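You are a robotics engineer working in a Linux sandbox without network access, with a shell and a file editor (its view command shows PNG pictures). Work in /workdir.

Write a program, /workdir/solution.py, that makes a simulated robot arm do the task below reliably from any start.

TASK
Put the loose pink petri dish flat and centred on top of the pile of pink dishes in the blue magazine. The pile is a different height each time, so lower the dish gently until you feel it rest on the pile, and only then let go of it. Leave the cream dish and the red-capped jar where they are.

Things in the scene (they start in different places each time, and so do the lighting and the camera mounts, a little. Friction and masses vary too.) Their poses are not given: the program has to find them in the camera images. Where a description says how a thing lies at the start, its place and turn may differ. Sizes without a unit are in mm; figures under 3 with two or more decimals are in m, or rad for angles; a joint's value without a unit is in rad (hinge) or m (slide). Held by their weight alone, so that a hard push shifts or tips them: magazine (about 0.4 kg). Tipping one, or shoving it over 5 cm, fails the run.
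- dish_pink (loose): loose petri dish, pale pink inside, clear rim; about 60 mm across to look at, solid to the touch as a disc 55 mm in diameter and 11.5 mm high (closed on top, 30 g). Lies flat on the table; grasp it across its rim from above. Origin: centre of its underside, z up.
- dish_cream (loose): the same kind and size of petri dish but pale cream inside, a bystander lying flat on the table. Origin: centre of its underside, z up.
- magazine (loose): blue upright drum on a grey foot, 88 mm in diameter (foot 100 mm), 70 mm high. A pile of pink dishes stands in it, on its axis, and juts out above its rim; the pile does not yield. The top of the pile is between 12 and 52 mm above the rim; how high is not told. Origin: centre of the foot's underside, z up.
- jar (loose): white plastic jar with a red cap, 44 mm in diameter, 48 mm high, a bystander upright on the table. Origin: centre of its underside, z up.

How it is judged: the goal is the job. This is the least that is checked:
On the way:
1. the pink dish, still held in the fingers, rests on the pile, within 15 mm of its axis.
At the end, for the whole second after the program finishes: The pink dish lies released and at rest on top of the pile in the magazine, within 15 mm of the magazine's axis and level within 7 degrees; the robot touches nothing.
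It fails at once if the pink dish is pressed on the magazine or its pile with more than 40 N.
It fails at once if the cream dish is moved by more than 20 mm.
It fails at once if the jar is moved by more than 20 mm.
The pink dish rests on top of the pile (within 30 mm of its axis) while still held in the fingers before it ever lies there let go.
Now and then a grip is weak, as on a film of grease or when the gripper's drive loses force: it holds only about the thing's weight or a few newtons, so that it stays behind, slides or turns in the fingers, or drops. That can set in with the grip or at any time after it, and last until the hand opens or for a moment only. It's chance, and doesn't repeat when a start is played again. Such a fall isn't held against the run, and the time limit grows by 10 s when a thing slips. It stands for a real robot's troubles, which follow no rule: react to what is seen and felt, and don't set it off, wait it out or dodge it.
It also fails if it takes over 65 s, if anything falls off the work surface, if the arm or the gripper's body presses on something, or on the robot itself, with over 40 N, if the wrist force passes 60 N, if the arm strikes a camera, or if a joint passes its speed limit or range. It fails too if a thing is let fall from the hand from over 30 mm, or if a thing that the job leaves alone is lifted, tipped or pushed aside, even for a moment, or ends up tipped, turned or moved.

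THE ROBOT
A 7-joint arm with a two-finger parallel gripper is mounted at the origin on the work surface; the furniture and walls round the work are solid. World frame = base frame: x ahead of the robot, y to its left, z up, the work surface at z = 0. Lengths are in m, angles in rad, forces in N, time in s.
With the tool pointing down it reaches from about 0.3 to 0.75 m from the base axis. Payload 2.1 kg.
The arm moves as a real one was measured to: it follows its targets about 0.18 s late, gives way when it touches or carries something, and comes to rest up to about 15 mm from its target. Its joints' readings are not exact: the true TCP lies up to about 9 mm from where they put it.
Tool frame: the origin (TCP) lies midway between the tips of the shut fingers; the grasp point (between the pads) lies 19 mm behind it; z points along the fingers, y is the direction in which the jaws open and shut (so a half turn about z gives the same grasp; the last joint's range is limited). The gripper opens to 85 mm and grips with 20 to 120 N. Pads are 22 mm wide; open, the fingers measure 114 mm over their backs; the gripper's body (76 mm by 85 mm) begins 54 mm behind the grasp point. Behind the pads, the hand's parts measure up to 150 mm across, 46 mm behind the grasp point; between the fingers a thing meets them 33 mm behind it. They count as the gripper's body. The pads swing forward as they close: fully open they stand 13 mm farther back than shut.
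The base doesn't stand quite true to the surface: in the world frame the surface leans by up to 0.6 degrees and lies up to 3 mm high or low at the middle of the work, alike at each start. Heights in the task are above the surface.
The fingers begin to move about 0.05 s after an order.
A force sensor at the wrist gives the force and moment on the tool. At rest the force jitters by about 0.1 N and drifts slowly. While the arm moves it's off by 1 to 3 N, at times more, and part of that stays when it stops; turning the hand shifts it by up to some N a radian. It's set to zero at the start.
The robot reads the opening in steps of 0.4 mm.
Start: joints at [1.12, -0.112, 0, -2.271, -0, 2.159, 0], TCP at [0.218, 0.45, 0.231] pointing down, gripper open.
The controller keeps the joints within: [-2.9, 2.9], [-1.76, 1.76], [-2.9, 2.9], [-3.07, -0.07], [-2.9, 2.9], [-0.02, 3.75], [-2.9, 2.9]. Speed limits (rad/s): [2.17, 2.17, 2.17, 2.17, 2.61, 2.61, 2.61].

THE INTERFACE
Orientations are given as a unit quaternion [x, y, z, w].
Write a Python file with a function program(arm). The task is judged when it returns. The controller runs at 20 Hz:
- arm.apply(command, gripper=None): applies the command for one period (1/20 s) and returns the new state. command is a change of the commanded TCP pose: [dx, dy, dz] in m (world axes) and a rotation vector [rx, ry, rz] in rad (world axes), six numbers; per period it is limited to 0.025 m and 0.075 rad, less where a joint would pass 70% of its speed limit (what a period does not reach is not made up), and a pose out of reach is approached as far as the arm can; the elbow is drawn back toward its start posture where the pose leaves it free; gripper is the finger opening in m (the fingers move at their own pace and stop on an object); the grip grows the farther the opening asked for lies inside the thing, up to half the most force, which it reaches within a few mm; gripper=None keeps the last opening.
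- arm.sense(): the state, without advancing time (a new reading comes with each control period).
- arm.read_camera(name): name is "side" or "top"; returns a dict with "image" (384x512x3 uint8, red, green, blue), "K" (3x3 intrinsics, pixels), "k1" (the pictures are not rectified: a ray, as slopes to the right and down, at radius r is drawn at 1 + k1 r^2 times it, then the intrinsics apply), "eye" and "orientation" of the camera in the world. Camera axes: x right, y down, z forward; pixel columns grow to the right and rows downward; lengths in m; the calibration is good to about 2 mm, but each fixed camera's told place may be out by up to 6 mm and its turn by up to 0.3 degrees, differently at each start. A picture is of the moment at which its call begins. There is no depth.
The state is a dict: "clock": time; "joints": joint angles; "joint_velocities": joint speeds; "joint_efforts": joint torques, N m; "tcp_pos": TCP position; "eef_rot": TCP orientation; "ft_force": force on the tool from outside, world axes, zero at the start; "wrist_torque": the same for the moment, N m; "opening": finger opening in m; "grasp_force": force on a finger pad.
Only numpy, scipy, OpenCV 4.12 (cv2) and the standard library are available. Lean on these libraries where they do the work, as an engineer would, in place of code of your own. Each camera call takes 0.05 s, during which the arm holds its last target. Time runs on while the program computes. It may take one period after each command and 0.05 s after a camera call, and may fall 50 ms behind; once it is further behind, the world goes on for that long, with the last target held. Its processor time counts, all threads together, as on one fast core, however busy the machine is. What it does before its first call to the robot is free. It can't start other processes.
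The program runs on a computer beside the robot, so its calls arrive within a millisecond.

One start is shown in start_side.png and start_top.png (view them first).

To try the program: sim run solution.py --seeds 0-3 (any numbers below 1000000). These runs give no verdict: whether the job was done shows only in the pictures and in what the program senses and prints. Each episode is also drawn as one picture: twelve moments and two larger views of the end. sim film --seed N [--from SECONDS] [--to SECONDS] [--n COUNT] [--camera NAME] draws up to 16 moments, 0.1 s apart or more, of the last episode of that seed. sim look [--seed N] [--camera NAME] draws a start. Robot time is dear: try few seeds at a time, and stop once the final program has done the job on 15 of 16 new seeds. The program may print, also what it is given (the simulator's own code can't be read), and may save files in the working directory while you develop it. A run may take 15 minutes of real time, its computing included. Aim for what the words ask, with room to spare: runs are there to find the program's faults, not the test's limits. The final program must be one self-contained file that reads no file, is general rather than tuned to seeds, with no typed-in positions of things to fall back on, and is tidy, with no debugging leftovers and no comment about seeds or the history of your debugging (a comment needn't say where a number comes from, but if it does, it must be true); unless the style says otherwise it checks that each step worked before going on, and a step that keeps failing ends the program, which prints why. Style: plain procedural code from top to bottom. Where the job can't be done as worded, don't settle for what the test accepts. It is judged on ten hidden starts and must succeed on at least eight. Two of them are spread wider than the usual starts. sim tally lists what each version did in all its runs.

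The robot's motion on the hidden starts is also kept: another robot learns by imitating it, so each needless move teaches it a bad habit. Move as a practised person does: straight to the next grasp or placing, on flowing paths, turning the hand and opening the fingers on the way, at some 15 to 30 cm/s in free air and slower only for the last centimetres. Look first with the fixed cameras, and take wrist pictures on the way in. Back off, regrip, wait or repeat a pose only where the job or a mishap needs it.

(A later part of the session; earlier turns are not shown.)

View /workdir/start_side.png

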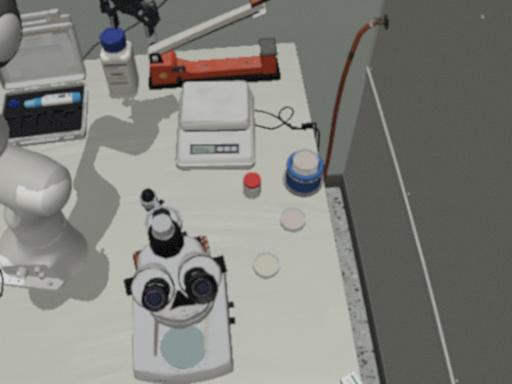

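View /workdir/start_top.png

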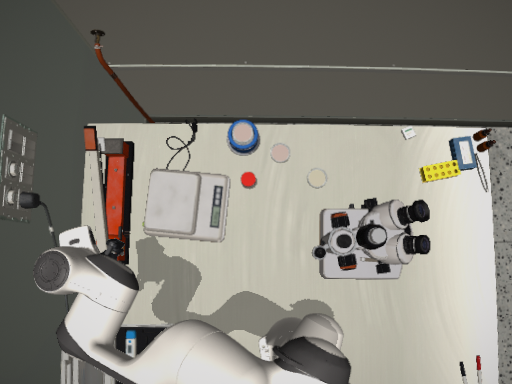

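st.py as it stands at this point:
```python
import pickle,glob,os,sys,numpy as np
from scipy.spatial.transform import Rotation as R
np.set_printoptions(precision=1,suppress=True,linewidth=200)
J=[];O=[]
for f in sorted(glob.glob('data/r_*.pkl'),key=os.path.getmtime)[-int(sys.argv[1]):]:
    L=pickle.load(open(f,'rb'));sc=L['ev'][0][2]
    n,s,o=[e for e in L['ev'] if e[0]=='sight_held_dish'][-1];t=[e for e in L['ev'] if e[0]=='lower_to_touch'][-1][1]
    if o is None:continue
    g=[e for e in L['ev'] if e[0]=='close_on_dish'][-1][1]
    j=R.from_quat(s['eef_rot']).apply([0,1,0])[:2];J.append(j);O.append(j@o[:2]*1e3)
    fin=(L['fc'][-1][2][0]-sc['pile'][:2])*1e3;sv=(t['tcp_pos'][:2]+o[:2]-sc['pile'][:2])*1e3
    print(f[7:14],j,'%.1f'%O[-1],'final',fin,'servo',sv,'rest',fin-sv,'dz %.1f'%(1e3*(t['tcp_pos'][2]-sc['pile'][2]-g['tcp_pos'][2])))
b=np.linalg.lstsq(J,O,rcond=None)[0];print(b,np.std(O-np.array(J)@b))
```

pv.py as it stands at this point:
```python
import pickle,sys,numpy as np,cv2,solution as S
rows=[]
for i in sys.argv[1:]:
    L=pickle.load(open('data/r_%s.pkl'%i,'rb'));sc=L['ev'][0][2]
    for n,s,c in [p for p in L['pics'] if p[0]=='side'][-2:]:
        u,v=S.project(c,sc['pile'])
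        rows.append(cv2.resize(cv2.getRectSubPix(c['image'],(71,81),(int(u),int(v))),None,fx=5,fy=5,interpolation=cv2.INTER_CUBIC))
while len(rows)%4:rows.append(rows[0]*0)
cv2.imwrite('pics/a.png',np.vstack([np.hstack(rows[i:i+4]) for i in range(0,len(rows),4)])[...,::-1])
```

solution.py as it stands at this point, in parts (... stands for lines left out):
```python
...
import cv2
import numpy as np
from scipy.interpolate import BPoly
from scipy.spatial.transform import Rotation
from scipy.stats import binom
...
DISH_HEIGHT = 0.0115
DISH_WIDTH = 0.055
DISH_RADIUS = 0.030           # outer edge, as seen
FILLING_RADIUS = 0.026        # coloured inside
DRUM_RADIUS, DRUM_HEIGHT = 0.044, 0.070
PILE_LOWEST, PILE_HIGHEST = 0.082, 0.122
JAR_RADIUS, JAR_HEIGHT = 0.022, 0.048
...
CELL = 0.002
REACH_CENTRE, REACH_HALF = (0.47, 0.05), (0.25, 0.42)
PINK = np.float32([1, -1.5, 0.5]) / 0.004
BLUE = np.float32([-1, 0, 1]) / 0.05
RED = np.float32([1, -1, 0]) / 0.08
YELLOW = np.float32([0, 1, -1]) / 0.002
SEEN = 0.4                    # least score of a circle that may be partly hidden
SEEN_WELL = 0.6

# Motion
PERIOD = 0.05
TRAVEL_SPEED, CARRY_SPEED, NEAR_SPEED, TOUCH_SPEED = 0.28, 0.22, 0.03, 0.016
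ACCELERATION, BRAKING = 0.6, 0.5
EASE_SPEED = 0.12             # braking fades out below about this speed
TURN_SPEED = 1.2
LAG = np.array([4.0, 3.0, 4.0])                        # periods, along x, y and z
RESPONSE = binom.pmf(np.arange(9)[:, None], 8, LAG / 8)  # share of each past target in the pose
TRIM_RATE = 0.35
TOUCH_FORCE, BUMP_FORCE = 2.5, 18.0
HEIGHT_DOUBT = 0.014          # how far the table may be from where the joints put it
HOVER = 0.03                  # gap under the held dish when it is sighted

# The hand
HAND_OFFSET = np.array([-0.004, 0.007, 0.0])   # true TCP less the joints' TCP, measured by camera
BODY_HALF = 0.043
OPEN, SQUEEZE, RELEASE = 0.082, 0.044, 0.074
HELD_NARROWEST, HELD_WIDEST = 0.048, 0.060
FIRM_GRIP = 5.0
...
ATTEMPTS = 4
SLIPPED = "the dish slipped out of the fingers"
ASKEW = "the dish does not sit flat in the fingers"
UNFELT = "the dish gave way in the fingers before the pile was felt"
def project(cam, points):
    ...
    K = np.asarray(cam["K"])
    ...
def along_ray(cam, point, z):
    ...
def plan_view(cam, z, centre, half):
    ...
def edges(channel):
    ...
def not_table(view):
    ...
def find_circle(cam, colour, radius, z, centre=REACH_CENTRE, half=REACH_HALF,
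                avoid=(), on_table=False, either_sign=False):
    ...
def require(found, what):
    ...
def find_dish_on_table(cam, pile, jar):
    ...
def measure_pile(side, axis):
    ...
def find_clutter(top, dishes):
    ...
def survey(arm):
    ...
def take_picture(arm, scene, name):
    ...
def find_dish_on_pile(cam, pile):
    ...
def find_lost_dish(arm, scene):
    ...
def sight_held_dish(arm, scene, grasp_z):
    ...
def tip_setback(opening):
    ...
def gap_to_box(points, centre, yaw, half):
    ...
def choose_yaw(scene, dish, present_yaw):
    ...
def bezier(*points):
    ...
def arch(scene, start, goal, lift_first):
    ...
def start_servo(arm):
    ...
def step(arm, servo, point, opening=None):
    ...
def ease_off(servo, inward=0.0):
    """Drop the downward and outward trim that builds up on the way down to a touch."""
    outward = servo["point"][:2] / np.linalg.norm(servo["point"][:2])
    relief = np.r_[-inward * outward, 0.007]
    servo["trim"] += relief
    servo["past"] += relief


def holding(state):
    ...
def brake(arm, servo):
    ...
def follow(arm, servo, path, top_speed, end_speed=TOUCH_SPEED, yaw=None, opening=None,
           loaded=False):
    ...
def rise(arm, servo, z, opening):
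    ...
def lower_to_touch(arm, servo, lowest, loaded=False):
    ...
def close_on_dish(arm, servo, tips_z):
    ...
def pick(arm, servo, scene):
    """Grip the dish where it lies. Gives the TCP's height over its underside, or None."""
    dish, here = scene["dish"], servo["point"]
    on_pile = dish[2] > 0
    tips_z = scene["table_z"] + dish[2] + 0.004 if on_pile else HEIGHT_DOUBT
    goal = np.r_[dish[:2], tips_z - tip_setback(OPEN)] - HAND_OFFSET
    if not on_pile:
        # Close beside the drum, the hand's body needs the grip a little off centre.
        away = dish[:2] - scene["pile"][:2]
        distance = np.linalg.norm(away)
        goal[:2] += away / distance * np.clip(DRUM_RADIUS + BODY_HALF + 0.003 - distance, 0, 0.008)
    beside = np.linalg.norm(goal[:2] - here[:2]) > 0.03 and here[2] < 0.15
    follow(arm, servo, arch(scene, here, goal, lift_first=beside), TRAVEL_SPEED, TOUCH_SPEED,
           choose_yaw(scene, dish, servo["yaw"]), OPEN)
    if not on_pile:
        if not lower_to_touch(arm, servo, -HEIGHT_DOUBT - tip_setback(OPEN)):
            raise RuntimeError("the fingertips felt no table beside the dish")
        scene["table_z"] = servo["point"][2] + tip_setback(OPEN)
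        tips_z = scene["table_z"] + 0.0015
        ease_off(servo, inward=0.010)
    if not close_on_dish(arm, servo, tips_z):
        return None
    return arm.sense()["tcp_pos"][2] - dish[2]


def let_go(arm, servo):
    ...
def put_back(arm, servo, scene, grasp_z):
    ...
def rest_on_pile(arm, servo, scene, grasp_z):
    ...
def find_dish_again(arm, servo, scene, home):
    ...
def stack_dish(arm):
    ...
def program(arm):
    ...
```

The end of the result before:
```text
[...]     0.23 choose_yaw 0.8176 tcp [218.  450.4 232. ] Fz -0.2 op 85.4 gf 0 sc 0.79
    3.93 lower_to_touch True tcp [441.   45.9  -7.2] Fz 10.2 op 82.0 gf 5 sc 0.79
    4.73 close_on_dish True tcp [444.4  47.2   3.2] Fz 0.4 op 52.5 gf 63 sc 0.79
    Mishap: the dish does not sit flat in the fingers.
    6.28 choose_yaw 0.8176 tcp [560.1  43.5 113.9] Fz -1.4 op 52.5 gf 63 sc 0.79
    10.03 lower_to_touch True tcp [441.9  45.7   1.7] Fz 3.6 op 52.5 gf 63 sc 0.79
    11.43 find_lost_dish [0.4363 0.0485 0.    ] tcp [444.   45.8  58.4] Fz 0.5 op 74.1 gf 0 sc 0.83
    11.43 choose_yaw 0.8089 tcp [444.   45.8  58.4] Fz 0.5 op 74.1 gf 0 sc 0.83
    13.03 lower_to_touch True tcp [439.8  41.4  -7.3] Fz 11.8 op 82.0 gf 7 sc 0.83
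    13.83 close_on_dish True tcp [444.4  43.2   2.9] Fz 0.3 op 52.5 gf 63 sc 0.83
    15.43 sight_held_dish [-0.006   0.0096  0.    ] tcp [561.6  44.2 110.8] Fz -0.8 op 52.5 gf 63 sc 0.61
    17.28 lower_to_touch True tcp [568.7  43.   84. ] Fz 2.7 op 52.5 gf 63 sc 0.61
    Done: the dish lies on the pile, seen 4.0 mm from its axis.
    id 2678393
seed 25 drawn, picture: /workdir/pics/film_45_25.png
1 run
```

```bash
cd /workdir; sim film --seed 21 --from 6.2 --to 7.7 --n 16; sim tally
```

View /workdir/pics/film_44_21.png

```text
picture: /workdir/pics/part_0_21.png
version 1, cap.py: 16 runs, on seeds 0-15; peak wrist force 0 N, highest fall 0 mm, largest shift of a thing to be left alone 0 mm
version 2, ex1.py: 3 runs, on seeds 0-2; peak wrist force 19 N, highest fall 0 mm, largest shift of a thing to be left alone 0 mm
version 3, dev.py: 4 runs, on seeds 3-6; peak wrist force 11 N, highest fall 0 mm, largest shift of a thing to be left alone 0 mm
version 4, dev.py: 4 runs, on seeds 4,7-9; peak wrist force 17 N, highest fall 0 mm, largest shift of a thing to be left alone 0 mm
version 5, dev.py: 6 runs, on seeds 9-14; peak wrist force 14 N, highest fall 0 mm, largest shift of a thing to be left alone 0 mm
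version 6, ia.py: 2 runs, on seeds 14-15; peak wrist force 11 N, highest fall 10 mm, largest shift of a thing to be left alone 0 mm
version 7, ib.py: 3 runs, on seeds 16-18; peak wrist force 10 N, highest fall 82 mm, largest shift of a thing to be left alone 0 mm
version 8, ic.py: 2 runs, on seeds 19-20; peak wrist force 9 N, highest fall 11 mm, largest shift of a thing to be left alone 0 mm
version 9, ia.py: 4 runs, on seeds 21-24; peak wrist force 14 N, highest fall 56 mm, largest shift of a thing to be left alone 2 mm
version 10, ib.py: 1 runs, on seeds 25; peak wrist force 14 N, highest fall 0 mm, largest shift of a thing to be left alone 0 mm
The program as it stands hasn't run.
```

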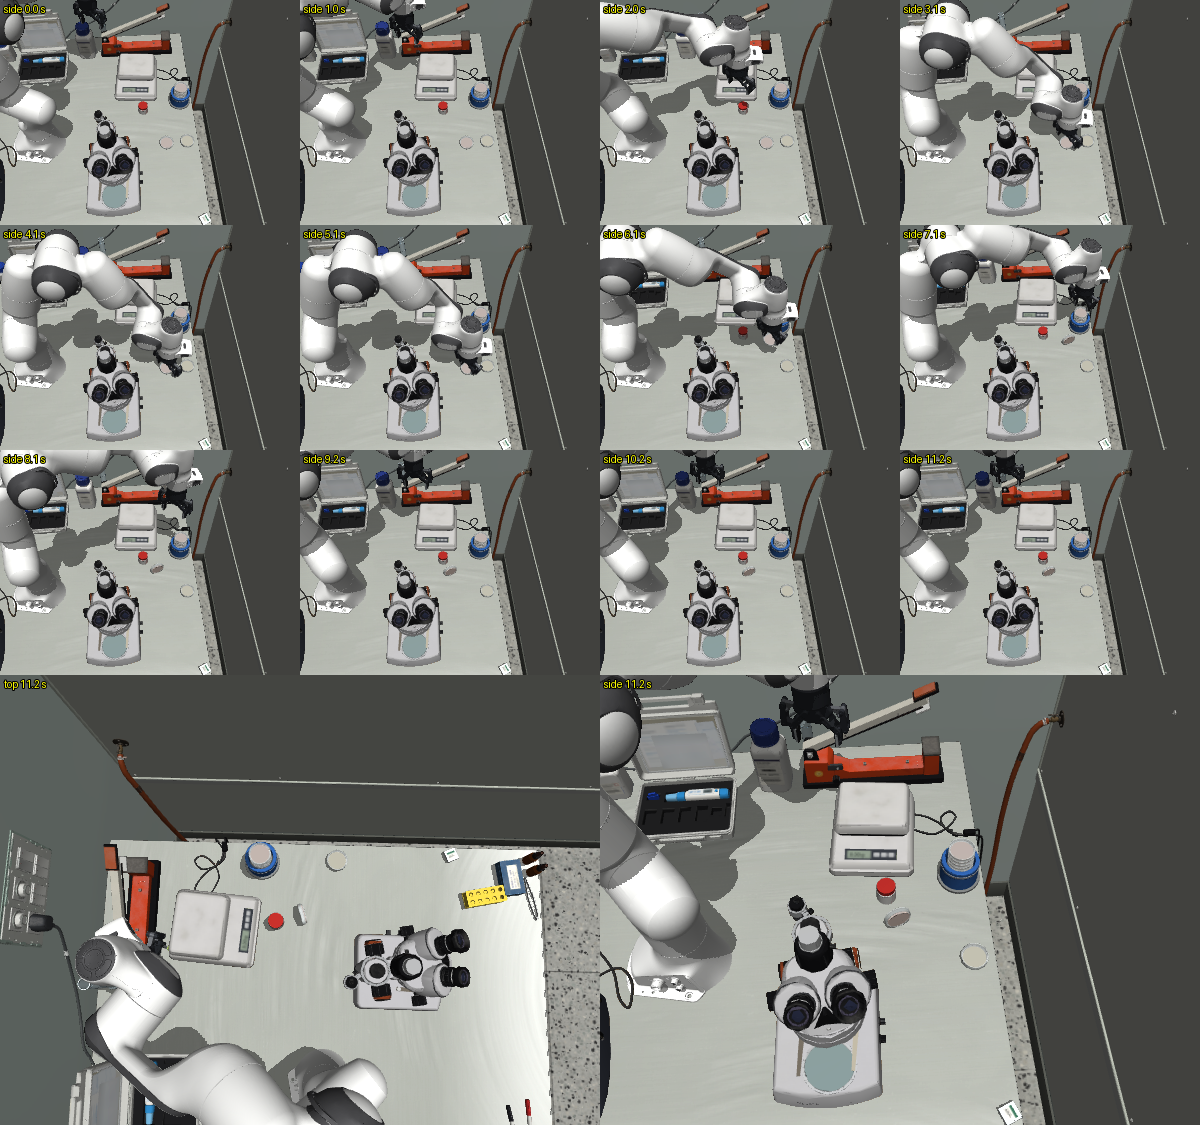

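```bash
cd /workdir; sed -i 's/inward=0.010/inward=0.013/' solution.py; python3 - <<'E'
import pickle,glob
print(sorted(round(pickle.load(open(f,'rb'))['fc'][-1][2][1],2) for f in glob.glob('data/r_*.pkl')))
s=open('solution.py').read()
def rep(a,b):
    global s
    assert a in s,a
    s=s.replace(a,b)
rep("""LAG = np.array([4.0, 3.0, 4.0])                        # periods, along x, y and z
RESPONSE = binom.pmf(np.arange(9)[:, None], 8, LAG / 8)  # share of each past target in the pose
""","""# The arm's lag in periods along x, y and z, and each past target's share in its position.
LAG = np.array([4.0, 3.0, 4.0])
RESPONSE = binom.pmf(np.arange(9)[:, None], 8, LAG / 8)
""")
rep("Drop the downward and outward trim that builds up on the way down to a touch.","Shift the trim up and inward after a touch, as friction is about to act the other way.")
open('solution.py','w').write(s)
E
cat solution.py; sim run solution.py --seeds 1000-1007 | grep -v printed
```

```text
[0.78, 0.79, 0.79, 0.8, 0.8, 0.81, 0.81, 0.82, 0.84, 0.84, 0.84, 0.87, 0.88, 0.89, 0.89, 0.89, 0.9, 0.9, 0.91, 0.91, 0.92, 0.92, 0.94]
"""Put the loose pink petri dish on the pile in the blue magazine.

The two fixed cameras locate things, the fingertips feel for the table, the side
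camera centres the held dish over the pile, and the wrist feels it come to rest.
Units are m, rad, N and s. A yaw is the heading of the tool's x axis.
"""
import cv2
import numpy as np
from scipy.interpolate import BPoly
from scipy.spatial.transform import Rotation
from scipy.stats import binom

# The things
DISH_HEIGHT = 0.0115
DISH_WIDTH = 0.055
DISH_RADIUS = 0.030           # outer edge, as seen
FILLING_RADIUS = 0.026        # coloured inside
DRUM_RADIUS, DRUM_HEIGHT = 0.044, 0.070
PILE_LOWEST, PILE_HIGHEST = 0.082, 0.122
JAR_RADIUS, JAR_HEIGHT = 0.022, 0.048

# Vision. A colour weighs log(R, G, B), scaled so that a faint edge rises by 1 a cell.
CELL = 0.002
REACH_CENTRE, REACH_HALF = (0.47, 0.05), (0.25, 0.42)
PINK = np.float32([1, -1.5, 0.5]) / 0.004
BLUE = np.float32([-1, 0, 1]) / 0.05
RED = np.float32([1, -1, 0]) / 0.08
YELLOW = np.float32([0, 1, -1]) / 0.002
SEEN = 0.4                    # least score of a circle that may be partly hidden
SEEN_WELL = 0.6

# Motion
PERIOD = 0.05
TRAVEL_SPEED, CARRY_SPEED, NEAR_SPEED, TOUCH_SPEED = 0.28, 0.22, 0.03, 0.016
ACCELERATION, BRAKING = 0.6, 0.5
EASE_SPEED = 0.12             # braking fades out below about this speed
TURN_SPEED = 1.2
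# The arm's lag in periods along x, y and z, and each past target's share in its position.
LAG = np.array([4.0, 3.0, 4.0])
RESPONSE = binom.pmf(np.arange(9)[:, None], 8, LAG / 8)
TRIM_RATE = 0.35
TOUCH_FORCE, BUMP_FORCE = 2.5, 18.0
HEIGHT_DOUBT = 0.014          # how far the table may be from where the joints put it
HOVER = 0.03                  # gap under the held dish when it is sighted

# The hand
HAND_OFFSET = np.array([-0.004, 0.007, 0.0])   # true TCP less the joints' TCP, measured by camera
BODY_HALF = 0.043
OPEN, SQUEEZE, RELEASE = 0.082, 0.044, 0.074
HELD_NARROWEST, HELD_WIDEST = 0.048, 0.060
FIRM_GRIP = 5.0

# Mishaps
ATTEMPTS = 4
SLIPPED = "the dish slipped out of the fingers"
ASKEW = "the dish does not sit flat in the fingers"
UNFELT = "the dish gave way in the fingers before the pile was felt"


# ---------------------------------------------------------------- vision

def project(cam, points):
    """Pixels at which world points are drawn."""
    local = (points - cam["eye"]) @ Rotation.from_quat(cam["orientation"]).as_matrix()
    slope = local[..., :2] / local[..., 2:]
    slope = slope * (1 + cam["k1"] * (slope ** 2).sum(-1, keepdims=True))
    K = np.asarray(cam["K"])
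    return slope * [K[0, 0], K[1, 1]] + K[:2, 2]


def along_ray(cam, point, z):
    """The xy at which the line of sight through a point passes height z."""
    eye = np.asarray(cam["eye"])
    return (eye + (point - eye) * (z - eye[2]) / (point[2] - eye[2]))[:2]


def plan_view(cam, z, centre, half):
    """The picture's log colours laid on the level plane at z, and each cell's xy."""
    axes = [c + np.arange(-h, h, CELL) for c, h in zip(centre, np.broadcast_to(half, 2))]
    xy = np.stack(np.meshgrid(*axes, indexing="ij"), -1)
    pixels = project(cam, np.dstack([xy, np.full(xy.shape[:2], z)]))
    view = cv2.remap(np.float32(cam["image"]), np.float32(pixels), None,
                     cv2.INTER_LINEAR, borderMode=cv2.BORDER_REPLICATE)
    return np.log(cv2.GaussianBlur(view, (0, 0), 1.0) + 10), xy


def edges(channel):
    """Gradient directions as complex numbers, of length near 1 on any clear edge."""
    gradient = (cv2.Sobel(channel, -1, 0, 1) + 1j * cv2.Sobel(channel, -1, 1, 0)) / 8
    return gradient / np.sqrt(1 + abs(gradient) ** 2)


def not_table(view):
    """Cells whose hue differs from the prevailing one, the table's. Shadows don't count."""
    hue = cv2.GaussianBlur(view @ PINK, (0, 0), 1.0)
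    counts, bounds = np.histogram(hue, np.arange(-40.0, 40.0))
    return abs(hue - bounds[counts.argmax()] - 0.5) > 4.5


def find_circle(cam, colour, radius, z, centre=REACH_CENTRE, half=REACH_HALF,
                avoid=(), on_table=False, either_sign=False):
    """Centre and score (about the share of its edge seen) of the best circle at height z.

    avoid lists (point, radius) places to pass over; on_table asks for a pale disc with
    mostly bare table around it; either_sign lets the colour be stronger inside or outside.
    """
    view, xy = plan_view(cam, z, centre, np.add(half, radius))
    size = int(1.6 * radius / CELL)
    i, j = np.mgrid[-size:size + 1, -size:size + 1]
    spoke = CELL * np.hypot(i, j)
    ring = np.exp(-0.5 * ((spoke - radius) / (0.8 * CELL)) ** 2)
    power = 2 if either_sign else 1
    kernel = ring / ring.sum() * (-np.exp(1j * np.arctan2(j, i))) ** power
    field = edges(view @ colour) ** power
    score = cv2.filter2D(field.real, -1, kernel.real) + cv2.filter2D(field.imag, -1, kernel.imag)
    if on_table:
        around = abs(spoke - 1.45 * radius) < 0.15 * radius
        covered = cv2.filter2D(np.float32(not_table(view)), -1, around / around.sum())
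        inside = spoke < 0.7 * radius
        dark = np.float32(view[..., 1] < np.percentile(view[::4, ::4, 1], 75) - 0.5)
        score -= 2 * np.maximum(covered - 0.4, 0) + cv2.filter2D(dark, -1, inside / inside.sum())

    allowed = (abs(xy - centre) <= half).all(-1)
    for point, keep_off in avoid:
        allowed &= np.linalg.norm(xy - along_ray(cam, point, z), axis=-1) > keep_off
    _, best, _, (col, row) = cv2.minMaxLoc(score, np.uint8(allowed))
    subcell = [0.5 * (a - c) / min(a - 2 * b + c, -1e-6)
               for a, b, c in (score[row - 1:row + 2, col], score[row, col - 1:col + 2])]
    return xy[row, col] + CELL * np.clip(subcell, -1, 1), best


def require(found, what):
    """The centre of a circle without which the job can't go on."""
    centre, score = found
    if score < SEEN:
        raise RuntimeError(f"the {what} is not to be seen")
    return centre


def find_dish_on_table(cam, pile, jar):
    """The best pink disc on the table, other than the pile's top and the jar's cap."""
    return find_circle(cam, PINK, FILLING_RADIUS, DISH_HEIGHT,
                       avoid=[(pile, 0.03), (jar, 0.025)], on_table=True)


def measure_pile(side, axis):
    """Height at which the line of sight to the pile's pink top meets the magazine's axis."""
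    middle = (PILE_LOWEST + PILE_HIGHEST) / 2
    seen = require(find_circle(side, PINK, FILLING_RADIUS, middle, axis, 0.025), "pile")
    slant = (seen - side["eye"][:2]) / (middle - side["eye"][2])
    return np.clip(middle + (axis - seen) @ slant / (slant @ slant), PILE_LOWEST, PILE_HIGHEST)


def find_clutter(top, dishes):
    """The xy of cells whose hue is not the table's, the flat dishes left out."""
    view, xy = plan_view(top, DISH_HEIGHT, REACH_CENTRE, REACH_HALF)
    clutter = not_table(view)
    for dish in dishes:
        clutter &= np.linalg.norm(xy - dish, axis=-1) > DISH_RADIUS + 0.005
    return xy[cv2.morphologyEx(np.uint8(clutter), cv2.MORPH_OPEN, np.ones((3, 3))) > 0]


def survey(arm):
    """Locate everything, in a frame halfway between the two cameras' calibrations."""
    top, side = arm.read_camera("top"), arm.read_camera("side")
    axis = require(find_circle(top, BLUE, DRUM_RADIUS, DRUM_HEIGHT), "magazine")
    side_axis = require(find_circle(side, BLUE, DRUM_RADIUS, DRUM_HEIGHT, axis, 0.025), "magazine")
    pile = np.r_[axis, measure_pile(side, side_axis)]
    jar = np.r_[require(find_circle(top, RED, JAR_RADIUS, JAR_HEIGHT), "jar"), JAR_HEIGHT]
    dish = require(find_dish_on_table(top, pile, jar), "pink dish")
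    others = [(pile, 0.05), (jar, 0.035), (np.r_[dish, DISH_HEIGHT], 0.04)]
    cream = require(find_circle(top, YELLOW, FILLING_RADIUS, DISH_HEIGHT, avoid=others,
                                on_table=True, either_sign=True), "cream dish")
    shift = np.r_[side_axis - axis, 0] / 2
    return {"dish": np.r_[dish, 0] + shift, "pile": pile + shift, "jar": jar + shift,
            "cream": np.r_[cream, DISH_HEIGHT] + shift,
            "clutter": find_clutter(top, [dish, cream]) + shift[:2],
            "shift": {"top": shift, "side": -shift},
            "view_yaw": np.arctan2(*(side_axis - side["eye"][:2])[::-1])}


def take_picture(arm, scene, name):
    """A picture whose calibration is moved into the survey's frame."""
    cam = arm.read_camera(name)
    return dict(cam, eye=cam["eye"] + scene["shift"][name])


def find_dish_on_pile(cam, pile):
    """The xy of a dish lying on the pile; None if only the pile's own top is seen."""
    z = pile[2] + DISH_HEIGHT
    centre, score = find_circle(cam, PINK, FILLING_RADIUS, z, pile[:2], 0.03)
    bare = np.linalg.norm(centre - along_ray(cam, pile, z)) < 0.002
    return centre if score >= SEEN_WELL and not bare else None


def find_lost_dish(arm, scene):
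    """Centre of the dish's underside, on the table or on the pile; None if it is hidden."""
    pile = scene["pile"]
    cams = [take_picture(arm, scene, name) for name in ("side", "top")]
    for cam in cams:
        centre, score = find_dish_on_table(cam, pile, scene["jar"])
        if score >= SEEN_WELL:
            return np.r_[centre, 0]
    centre = find_dish_on_pile(cams[0], pile)
    return None if centre is None else np.r_[centre, pile[2]]


def sight_held_dish(arm, scene, grasp_z):
    """Level offset of the held dish from the TCP; None if no flat dish shows in the hand."""
    tcp = arm.sense()["tcp_pos"]
    centre, score = find_circle(take_picture(arm, scene, "side"), PINK, FILLING_RADIUS,
                                tcp[2] - grasp_z + DISH_HEIGHT, (tcp + HAND_OFFSET)[:2], 0.022,
                                avoid=[(scene["pile"], 0.012)])
    return np.r_[centre - tcp[:2], 0] if score >= SEEN else None


# ---------------------------------------------------------------- planning

def tip_setback(opening):
    """How far behind the TCP the fingertips stand at an opening."""
    return 0.013 * (opening / 0.085) ** 2.8


def gap_to_box(points, centre, yaw, half):
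    """Least distance from points to a rectangle with half sizes along the tool's x and y."""
    c, s = np.cos(yaw), np.sin(yaw)
    beyond = abs((points - centre) @ [[c, -s], [s, c]]) - half
    gaps = np.linalg.norm(np.maximum(beyond, 0), axis=-1) + np.minimum(beyond.max(-1), 0)
    return np.min(gaps, initial=1.0)


def choose_yaw(scene, dish, present_yaw):
    """The least turn that leaves room for the fingers and the knuckles above them."""
    clutter = scene["clutter"][np.linalg.norm(scene["clutter"] - dish[:2], axis=1) < 0.12]
    yaws = np.arctan2(dish[1], dish[0]) + np.radians(np.arange(-40, 141, 4))
    room = [min(gap_to_box(clutter, dish[:2], yaw, (0.019, 0.075)),
                gap_to_box(scene["cream"][:2], dish[:2], yaw, (0.012, 0.057)) - DISH_RADIUS,
                0.022) for yaw in yaws]
    return yaws[np.argmax(room - 0.004 * abs(yaws - present_yaw))]


def bezier(*points):
    """Closely spaced points on the Bezier curve with these control points."""
    return BPoly(np.array(points)[:, None], [0, 1])(np.linspace(0, 1, 200))


def arch(scene, start, goal, lift_first):
    """The lowest smooth path that passes over the things and comes straight down on goal."""
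    rim = np.r_[scene["pile"][:2], DRUM_HEIGHT]
    things = [(scene["pile"], DISH_RADIUS), (rim, DRUM_RADIUS),
              (scene["jar"], JAR_RADIUS), (scene["cream"], DISH_RADIUS)]
    for height in np.arange(max(start[2], goal[2] + 0.02), 0.32, 0.01):
        up, over = np.r_[start[:2], height], np.r_[goal[:2], height]
        rise = [(start + up) / 2, up] if lift_first else []
        path = bezier(start, *rise, over, (over + goal) / 2, goal)
        clear = True
        for top, radius in things:
            distance = np.linalg.norm(path[:, :2] - top[:2], axis=1)
            low = path[:, 2] < top[2] + 0.02
            # An end that is itself low and close to a thing sets how close the path may come.
            keep_off = min([radius + 0.06] + [distance[i] - 0.006 for i in (0, -1) if low[i]])
            clear &= not np.any(low & (distance < keep_off))
        if clear:
            break
    return path


# ---------------------------------------------------------------- motion

def start_servo(arm):
    """The servo's memory: what is wanted of the arm, and what it has been told."""
    state = arm.sense()
    tcp, rotation = np.array(state["tcp_pos"]), Rotation.from_quat(state["eef_rot"])
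    return {"point": tcp, "stride": np.zeros(3), "yaw": rotation.as_euler("xyz")[2],
            "trim": np.zeros(3), "told": tcp, "told_rotation": rotation,
            "past": np.tile(tcp, (len(RESPONSE), 1)), "clock": state["clock"]}


def step(arm, servo, point, opening=None):
    """One period toward point, pointing down.

    Friction leaves the arm short of where its past targets should have brought it;
    that shortfall, smoothed, is added to the next target.
    """
    state = arm.sense()
    for _ in range(1 + round((state["clock"] - servo["clock"]) / PERIOD)):
        servo["past"] = np.vstack([servo["told"], servo["past"][:-1]])
    shortfall = (RESPONSE * servo["past"]).sum(0) - state["tcp_pos"]
    servo["trim"] += TRIM_RATE * (np.clip(shortfall, -0.03, 0.03) - servo["trim"])

    stride = point - servo["point"]
    lead = (LAG - LAG.min()) * stride        # keeps the slower axes in step
    move = point + lead + servo["trim"] - servo["told"]
    move *= 0.024 / max(np.linalg.norm(move), 0.024)
    rotation = Rotation.from_euler("xz", [np.pi, servo["yaw"]])
    turn = (rotation * servo["told_rotation"].inv()).as_rotvec()
    state = arm.apply(np.r_[move, turn], opening)
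    servo.update(point=point, stride=stride, told=servo["told"] + move,
                 told_rotation=rotation, clock=state["clock"])
    return state


def ease_off(servo, inward=0.0):
    """Shift the trim up and inward after a touch, as friction is about to act the other way."""
    outward = servo["point"][:2] / np.linalg.norm(servo["point"][:2])
    relief = np.r_[-inward * outward, 0.007]
    servo["trim"] += relief
    servo["past"] += relief


def holding(state):
    """Whether the fingers stand a dish's width apart."""
    return HELD_NARROWEST < state["opening"] < HELD_WIDEST


def brake(arm, servo):
    """Come smoothly to a stop, without going any lower."""
    stride = np.r_[servo["stride"][:2], max(servo["stride"][2], 0)]
    for share in (0.8, 0.6, 0.4, 0.2, 0):
        step(arm, servo, servo["point"] + share * stride)


def follow(arm, servo, path, top_speed, end_speed=TOUCH_SPEED, yaw=None, opening=None,
           loaded=False):
    """Run along a path, turning on the way. False if a loaded hand loses the dish."""
    marks = np.r_[0, np.cumsum(np.linalg.norm(np.diff(path, axis=0), axis=1))]
    length, first_yaw = marks[-1], servo["yaw"]
    turn = 0.0 if yaw is None else yaw - first_yaw
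    top_speed = min(top_speed, TURN_SPEED * length / (1.5 * abs(turn) + 1e-9))
    speed = np.linalg.norm(servo["stride"]) / PERIOD
    done = 0.0
    while done < length:
        braking_speed = np.sqrt(EASE_SPEED ** 2 + 2 * BRAKING * (length - done)) - EASE_SPEED
        speed = min(top_speed, speed + ACCELERATION * PERIOD, end_speed + braking_speed)
        done = min(done + speed * PERIOD, length)
        share = done / length
        servo["yaw"] = first_yaw + turn * share ** 2 * (3 - 2 * share)
        state = step(arm, servo, np.array([np.interp(done, marks, c) for c in path.T]), opening)
        if np.linalg.norm(state["ft_force"]) > BUMP_FORCE:
            arm.apply(np.r_[state["tcp_pos"] - servo["told"], 0, 0, 0])
            raise RuntimeError("the hand met something on its way")
        if loaded and not holding(state):
            brake(arm, servo)
            return False
    return True


def rise(arm, servo, z, opening):
    """Go straight up to z, unless the hand is there already."""
    here = servo["point"]
    if z > here[2]:
        follow(arm, servo, bezier(here, np.r_[here[:2], z]), CARRY_SPEED, opening=opening)


def lower_to_touch(arm, servo, lowest, loaded=False):
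    """Creep down until the wrist feels support. False at lowest, or if the dish is lost."""
    forces = [arm.sense()["ft_force"][2]]
    while servo["point"][2] > lowest:
        state = step(arm, servo, servo["point"] - [0, 0, TOUCH_SPEED * PERIOD])
        if loaded and not holding(state):
            return False
        forces.append(state["ft_force"][2])
        push = np.array(forces[-2:]) - np.median(forces[:8])
        if push.min() > TOUCH_FORCE or push[-1] > 2 * TOUCH_FORCE:
            servo.update(point=np.r_[servo["point"][:2], state["tcp_pos"][2]], stride=np.zeros(3))
            return True
    return False


# ---------------------------------------------------------------- the job

def close_on_dish(arm, servo, tips_z):
    """Close with the fingertips kept at tips_z as they swing. True for a firm grip."""
    xy = servo["point"][:2]
    openings = np.linspace(OPEN, DISH_WIDTH, 10)
    # The arm is slower than the fingers, so it sets out three periods ahead of them.
    for ahead, opening in zip(np.r_[openings, [DISH_WIDTH] * 6],
                              np.r_[[OPEN] * 3, openings, [SQUEEZE] * 3]):
        state = step(arm, servo, np.r_[xy, tips_z - tip_setback(ahead)], opening)
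    return holding(state) and state["grasp_force"] > FIRM_GRIP


def pick(arm, servo, scene):
    """Grip the dish where it lies. Gives the TCP's height over its underside, or None."""
    dish, here = scene["dish"], servo["point"]
    on_pile = dish[2] > 0
    tips_z = scene["table_z"] + dish[2] + 0.004 if on_pile else HEIGHT_DOUBT
    goal = np.r_[dish[:2], tips_z - tip_setback(OPEN)] - HAND_OFFSET
    if not on_pile:
        # Close beside the drum, the hand's body needs the grip a little off centre.
        away = dish[:2] - scene["pile"][:2]
        distance = np.linalg.norm(away)
        goal[:2] += away / distance * np.clip(DRUM_RADIUS + BODY_HALF + 0.003 - distance, 0, 0.008)
    beside = np.linalg.norm(goal[:2] - here[:2]) > 0.03 and here[2] < 0.15
    follow(arm, servo, arch(scene, here, goal, lift_first=beside), TRAVEL_SPEED, TOUCH_SPEED,
           choose_yaw(scene, dish, servo["yaw"]), OPEN)
    if not on_pile:
        if not lower_to_touch(arm, servo, -HEIGHT_DOUBT - tip_setback(OPEN)):
            raise RuntimeError("the fingertips felt no table beside the dish")
        scene["table_z"] = servo["point"][2] + tip_setback(OPEN)
        tips_z = scene["table_z"] + 0.0015
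        ease_off(servo, inward=0.013)
    if not close_on_dish(arm, servo, tips_z):
        return None
    return arm.sense()["tcp_pos"][2] - dish[2]


def let_go(arm, servo):
    """Open the fingers gently and draw the hand up clear."""
    here = servo["point"]
    ease_off(servo)
    for opening in np.linspace(SQUEEZE, RELEASE, 9):
        step(arm, servo, here, opening)
    rise(arm, servo, here[2] + 0.055, RELEASE)


def put_back(arm, servo, scene, grasp_z):
    """Lay a badly held dish on the table where it was taken, to grip it afresh."""
    goal = scene["free_place"] + [0, 0, grasp_z + HOVER] - HAND_OFFSET
    path = arch(scene, servo["point"], goal, lift_first=True)
    yaw = choose_yaw(scene, scene["free_place"], servo["yaw"])
    if not follow(arm, servo, path, CARRY_SPEED, TOUCH_SPEED, yaw, loaded=True):
        return
    if lower_to_touch(arm, servo, grasp_z - HEIGHT_DOUBT, loaded=True):
        let_go(arm, servo)
    elif holding(arm.sense()):
        raise RuntimeError("the dish found no support on the table")


def rest_on_pile(arm, servo, scene, grasp_z):
    """Carry the dish over and lower it until it rests. Gives the mishap, if any."""
    seat = scene["pile"] + [0, 0, grasp_z]
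    hover = seat + [0, 0, HOVER] - HAND_OFFSET
    # With the jaws across its line of sight, the side camera sees the dish between them.
    yaw = np.clip(servo["yaw"], scene["view_yaw"] - 0.4, scene["view_yaw"] + 0.4)
    path = arch(scene, servo["point"], hover, lift_first=True)
    if not follow(arm, servo, path, CARRY_SPEED, NEAR_SPEED, yaw, loaded=True):
        return SLIPPED

    offset = sight_held_dish(arm, scene, grasp_z)
    if offset is None:
        return ASKEW
    here, near = servo["point"], seat + [0, 0, 0.010] - offset
    path = bezier(here, here - [0, 0, 0.003], near + [0, 0, 0.014], near)
    if not follow(arm, servo, path, NEAR_SPEED, TOUCH_SPEED, loaded=True):
        return SLIPPED
    if not lower_to_touch(arm, servo, seat[2] - 0.014, loaded=True):
        return UNFELT if holding(arm.sense()) else SLIPPED
    if servo["point"][2] > seat[2] + 0.008:
        return ASKEW
    for _ in range(4):                       # the dish settles flat under the light press
        step(arm, servo, servo["point"])
    return None


def find_dish_again(arm, servo, scene, home):
    """Look for the dish after a mishap, moving the arm aside only if it hides it."""
    here = servo["point"]
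    over_pile = np.linalg.norm(here[:2] - scene["pile"][:2]) < DRUM_RADIUS
    rise(arm, servo, 0.05 + (scene["pile"][2] if over_pile else 0), OPEN)
    dish = find_lost_dish(arm, scene)
    if dish is None:
        here = servo["point"]
        aside = np.r_[0.8 * home[:2] + 0.2 * here[:2], home[2]]
        up = np.r_[here[:2], home[2]]
        follow(arm, servo, bezier(here, up, up, aside), TRAVEL_SPEED,
               yaw=scene["view_yaw"], opening=OPEN)
        dish = find_lost_dish(arm, scene)
    if dish is None:
        raise RuntimeError("the pink dish is not to be seen lying flat anywhere")
    return dish


def stack_dish(arm):
    """Pick, place and check, trying again after a mishap."""
    servo = start_servo(arm)
    home = servo["told"]
    scene = survey(arm)
    scene["free_place"] = scene["dish"]
    for attempt in range(ATTEMPTS):
        if attempt:
            scene["dish"] = find_dish_again(arm, servo, scene, home)
        grasp_z = pick(arm, servo, scene)
        if grasp_z is None:
            print("Mishap: no firm grip on the dish.")
            let_go(arm, servo)
            continue
        trouble = rest_on_pile(arm, servo, scene, grasp_z)
        if trouble:
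            print(f"Mishap: {trouble}.")
            if trouble == ASKEW:
                put_back(arm, servo, scene, grasp_z)
            elif trouble == UNFELT:
                let_go(arm, servo)
            continue
        let_go(arm, servo)
        centre = find_dish_on_pile(take_picture(arm, scene, "side"), scene["pile"])
        miss = np.inf if centre is None else np.linalg.norm(centre - scene["pile"][:2])
        if miss < 0.01:
            print(f"Done: the dish lies on the pile, seen {1000 * miss:.1f} mm from its axis.")
            return
        print("Mishap: the dish does not lie centred on the pile.")
    raise RuntimeError(f"{ATTEMPTS} attempts all went wrong")


def program(arm):
    cv2.setNumThreads(1)
    try:
        stack_dish(arm)
    except RuntimeError as reason:
        print(f"Stopped: {reason}.")
seed 1000: ran (11.31 s, 0.16 s of it while the program computed)
  peaks (forces smoothed over 0.04 s; joint_speed as a share of its limit): {'wrist_N': 14.72, 'joint_speed': 0.37}
    Done: the dish lies on the pile, seen 3.0 mm from its axis.
seed 1001: ran (11.61 s, 0.11 s of it while the program computed)
  peaks (forces smoothed over 0.04 s; joint_speed as a share of its limit): {'wrist_N': 10.42, 'joint_speed': 0.35}
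    Done: the dish lies on the pile, seen 3.4 mm from its axis.
seed 1002: ran (11.71 s, 0.16 s of it while the program computed)
  peaks (forces smoothed over 0.04 s; joint_speed as a share of its limit): {'wrist_N': 9.04, 'joint_speed': 0.35}
    Done: the dish lies on the pile, seen 0.1 mm from its axis.
seed 1003: ran (11.63 s, 0.13 s of it while the program computed)
  peaks (forces smoothed over 0.04 s; joint_speed as a share of its limit): {'wrist_N': 9.07, 'joint_speed': 0.39}
    Done: the dish lies on the pile, seen 3.2 mm from its axis.
seed 1004: ran (11.15 s, 0.15 s of it while the program computed)
  peaks (forces smoothed over 0.04 s; joint_speed as a share of its limit): {'wrist_N': 10.44, 'joint_speed': 0.39}
    Done: the dish lies on the pile, seen 3.7 mm from its axis.
seed 1005: ran (10.7 s, 0.15 s of it while the program computed)
  peaks (forces smoothed over 0.04 s; joint_speed as a share of its limit): {'wrist_N': 11.01, 'joint_speed': 0.47}
    Done: the dish lies on the pile, seen 3.1 mm from its axis.
seed 1006: ran (11.01 s, 0.21 s of it while the program computed)
  peaks (forces smoothed over 0.04 s; joint_speed as a share of its limit): {'wrist_N': 9.34, 'joint_speed': 0.44}
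    Done: the dish lies on the pile, seen 2.4 mm from its axis.
seed 1007: ran (11.46 s, 0.11 s of it while the program computed)
  peaks (forces smoothed over 0.04 s; joint_speed as a share of its limit): {'wrist_N': 10.88, 'joint_speed': 0.37}
    Done: the dish lies on the pile, seen 5.9 mm from its axis.
seed 1000 drawn, picture: /workdir/pics/film_53_1000.png
seed 1001 drawn, picture: /workdir/pics/film_53_1001.png
seed 1002 drawn, picture: /workdir/pics/film_53_1002.png
seed 1003 drawn, picture: /workdir/pics/film_53_1003.png
seed 1004 drawn, picture: /workdir/pics/film_53_1004.png
seed 1005 drawn, picture: /workdir/pics/film_53_1005.png
seed 1006 drawn, picture: /workdir/pics/film_53_1006.png
seed 1007 drawn, picture: /workdir/pics/film_53_1007.png
8 run
```

```bash
cd /workdir; sim run solution.py --seeds 1008-1015 | grep -v -e printed -e drawn; sim tally | tail -3; python3 - <<'E'
import cv2,glob,numpy as np
t=[]
for s in range(1000,1016):
    im=cv2.imread(glob.glob('pics/film_*_%d.png'%s)[0])[790:1040,820:1040];im=cv2.resize(im,None,fx=1.7,fy=1.7,interpolation=cv2.INTER_CUBIC);cv2.putText(im,str(s),(5,415),0,.7,(0,0,255),2);t.append(im)
cv2.imwrite('pics/a.png',np.vstack([np.hstack(t[i:i+4]) for i in range(0,16,4)]))
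E
```

View /workdir/pics/a.png

```text
seed 1008: ran (11.75 s, 0.15 s of it while the program computed)
  peaks (forces smoothed over 0.04 s; joint_speed as a share of its limit): {'wrist_N': 10.66, 'joint_speed': 0.38}
    Done: the dish lies on the pile, seen 3.0 mm from its axis.
seed 1009: ran (11.09 s, 0.14 s of it while the program computed)
  peaks (forces smoothed over 0.04 s; joint_speed as a share of its limit): {'wrist_N': 14.34, 'joint_speed': 0.37}
    Done: the dish lies on the pile, seen 1.6 mm from its axis.
seed 1010: ran (11.88 s, 0.13 s of it while the program computed)
  peaks (forces smoothed over 0.04 s; joint_speed as a share of its limit): {'wrist_N': 9.84, 'joint_speed': 0.36}
    Done: the dish lies on the pile, seen 3.9 mm from its axis.
seed 1011: ran (12.06 s, 0.16 s of it while the program computed)
  peaks (forces smoothed over 0.04 s; joint_speed as a share of its limit): {'wrist_N': 10.73, 'joint_speed': 0.39}
    Done: the dish lies on the pile, seen 4.0 mm from its axis.
seed 1012: ran (11.17 s, 0.17 s of it while the program computed)
  peaks (forces smoothed over 0.04 s; joint_speed as a share of its limit): {'wrist_N': 9.61, 'joint_speed': 0.3}
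    Done: the dish lies on the pile, seen 3.2 mm from its axis.
seed 1013: ran (11.55 s, 0.15 s of it while the program computed)
  peaks (forces smoothed over 0.04 s; joint_speed as a share of its limit): {'wrist_N': 9.24, 'joint_speed': 0.32}
    Done: the dish lies on the pile, seen 3.9 mm from its axis.
seed 1014: ran (11.22 s, 0.12 s of it while the program computed)
  peaks (forces smoothed over 0.04 s; joint_speed as a share of its limit): {'wrist_N': 9.81, 'joint_speed': 0.33}
    Done: the dish lies on the pile, seen 4.1 mm from its axis.
seed 1015: ran (11.46 s, 0.16 s of it while the program computed)
  peaks (forces smoothed over 0.04 s; joint_speed as a share of its limit): {'wrist_N': 9.82, 'joint_speed': 0.36}
    Done: the dish lies on the pile, seen 2.7 mm from its axis.
8 run
version 9, ia.py: 4 runs, on seeds 21-24; peak wrist force 14 N, highest fall 56 mm, largest shift of a thing to be left alone 2 mm
version 10, ib.py: 1 runs, on seeds 25; peak wrist force 14 N, highest fall 0 mm, largest shift of a thing to be left alone 0 mm
version 11, solution.py as it stands: 16 runs, on seeds 1000-1015; peak wrist force 15 N, highest fall 0 mm, largest shift of a thing to be left alone 0 mm
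```

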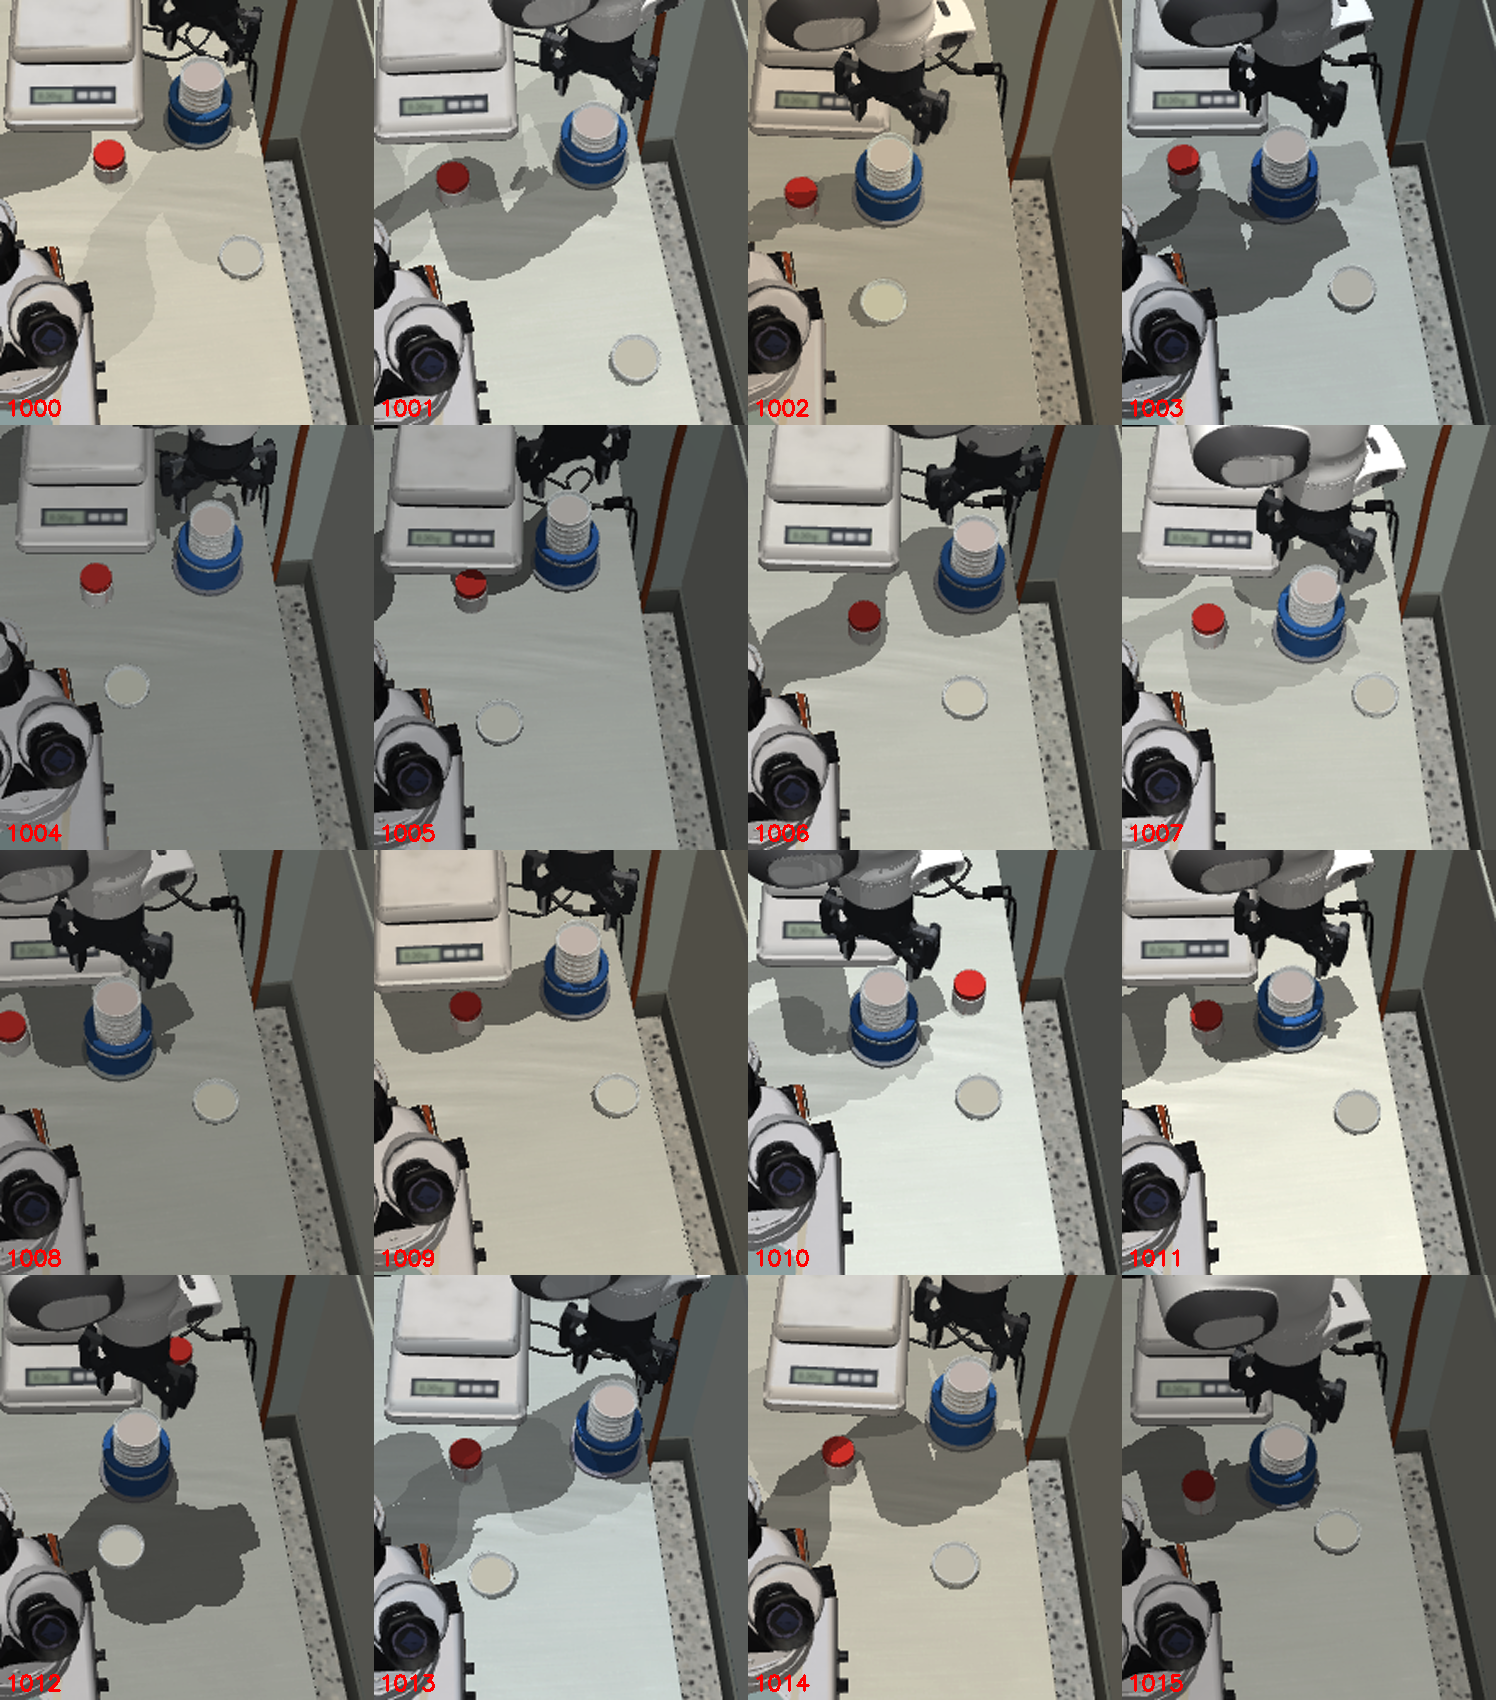

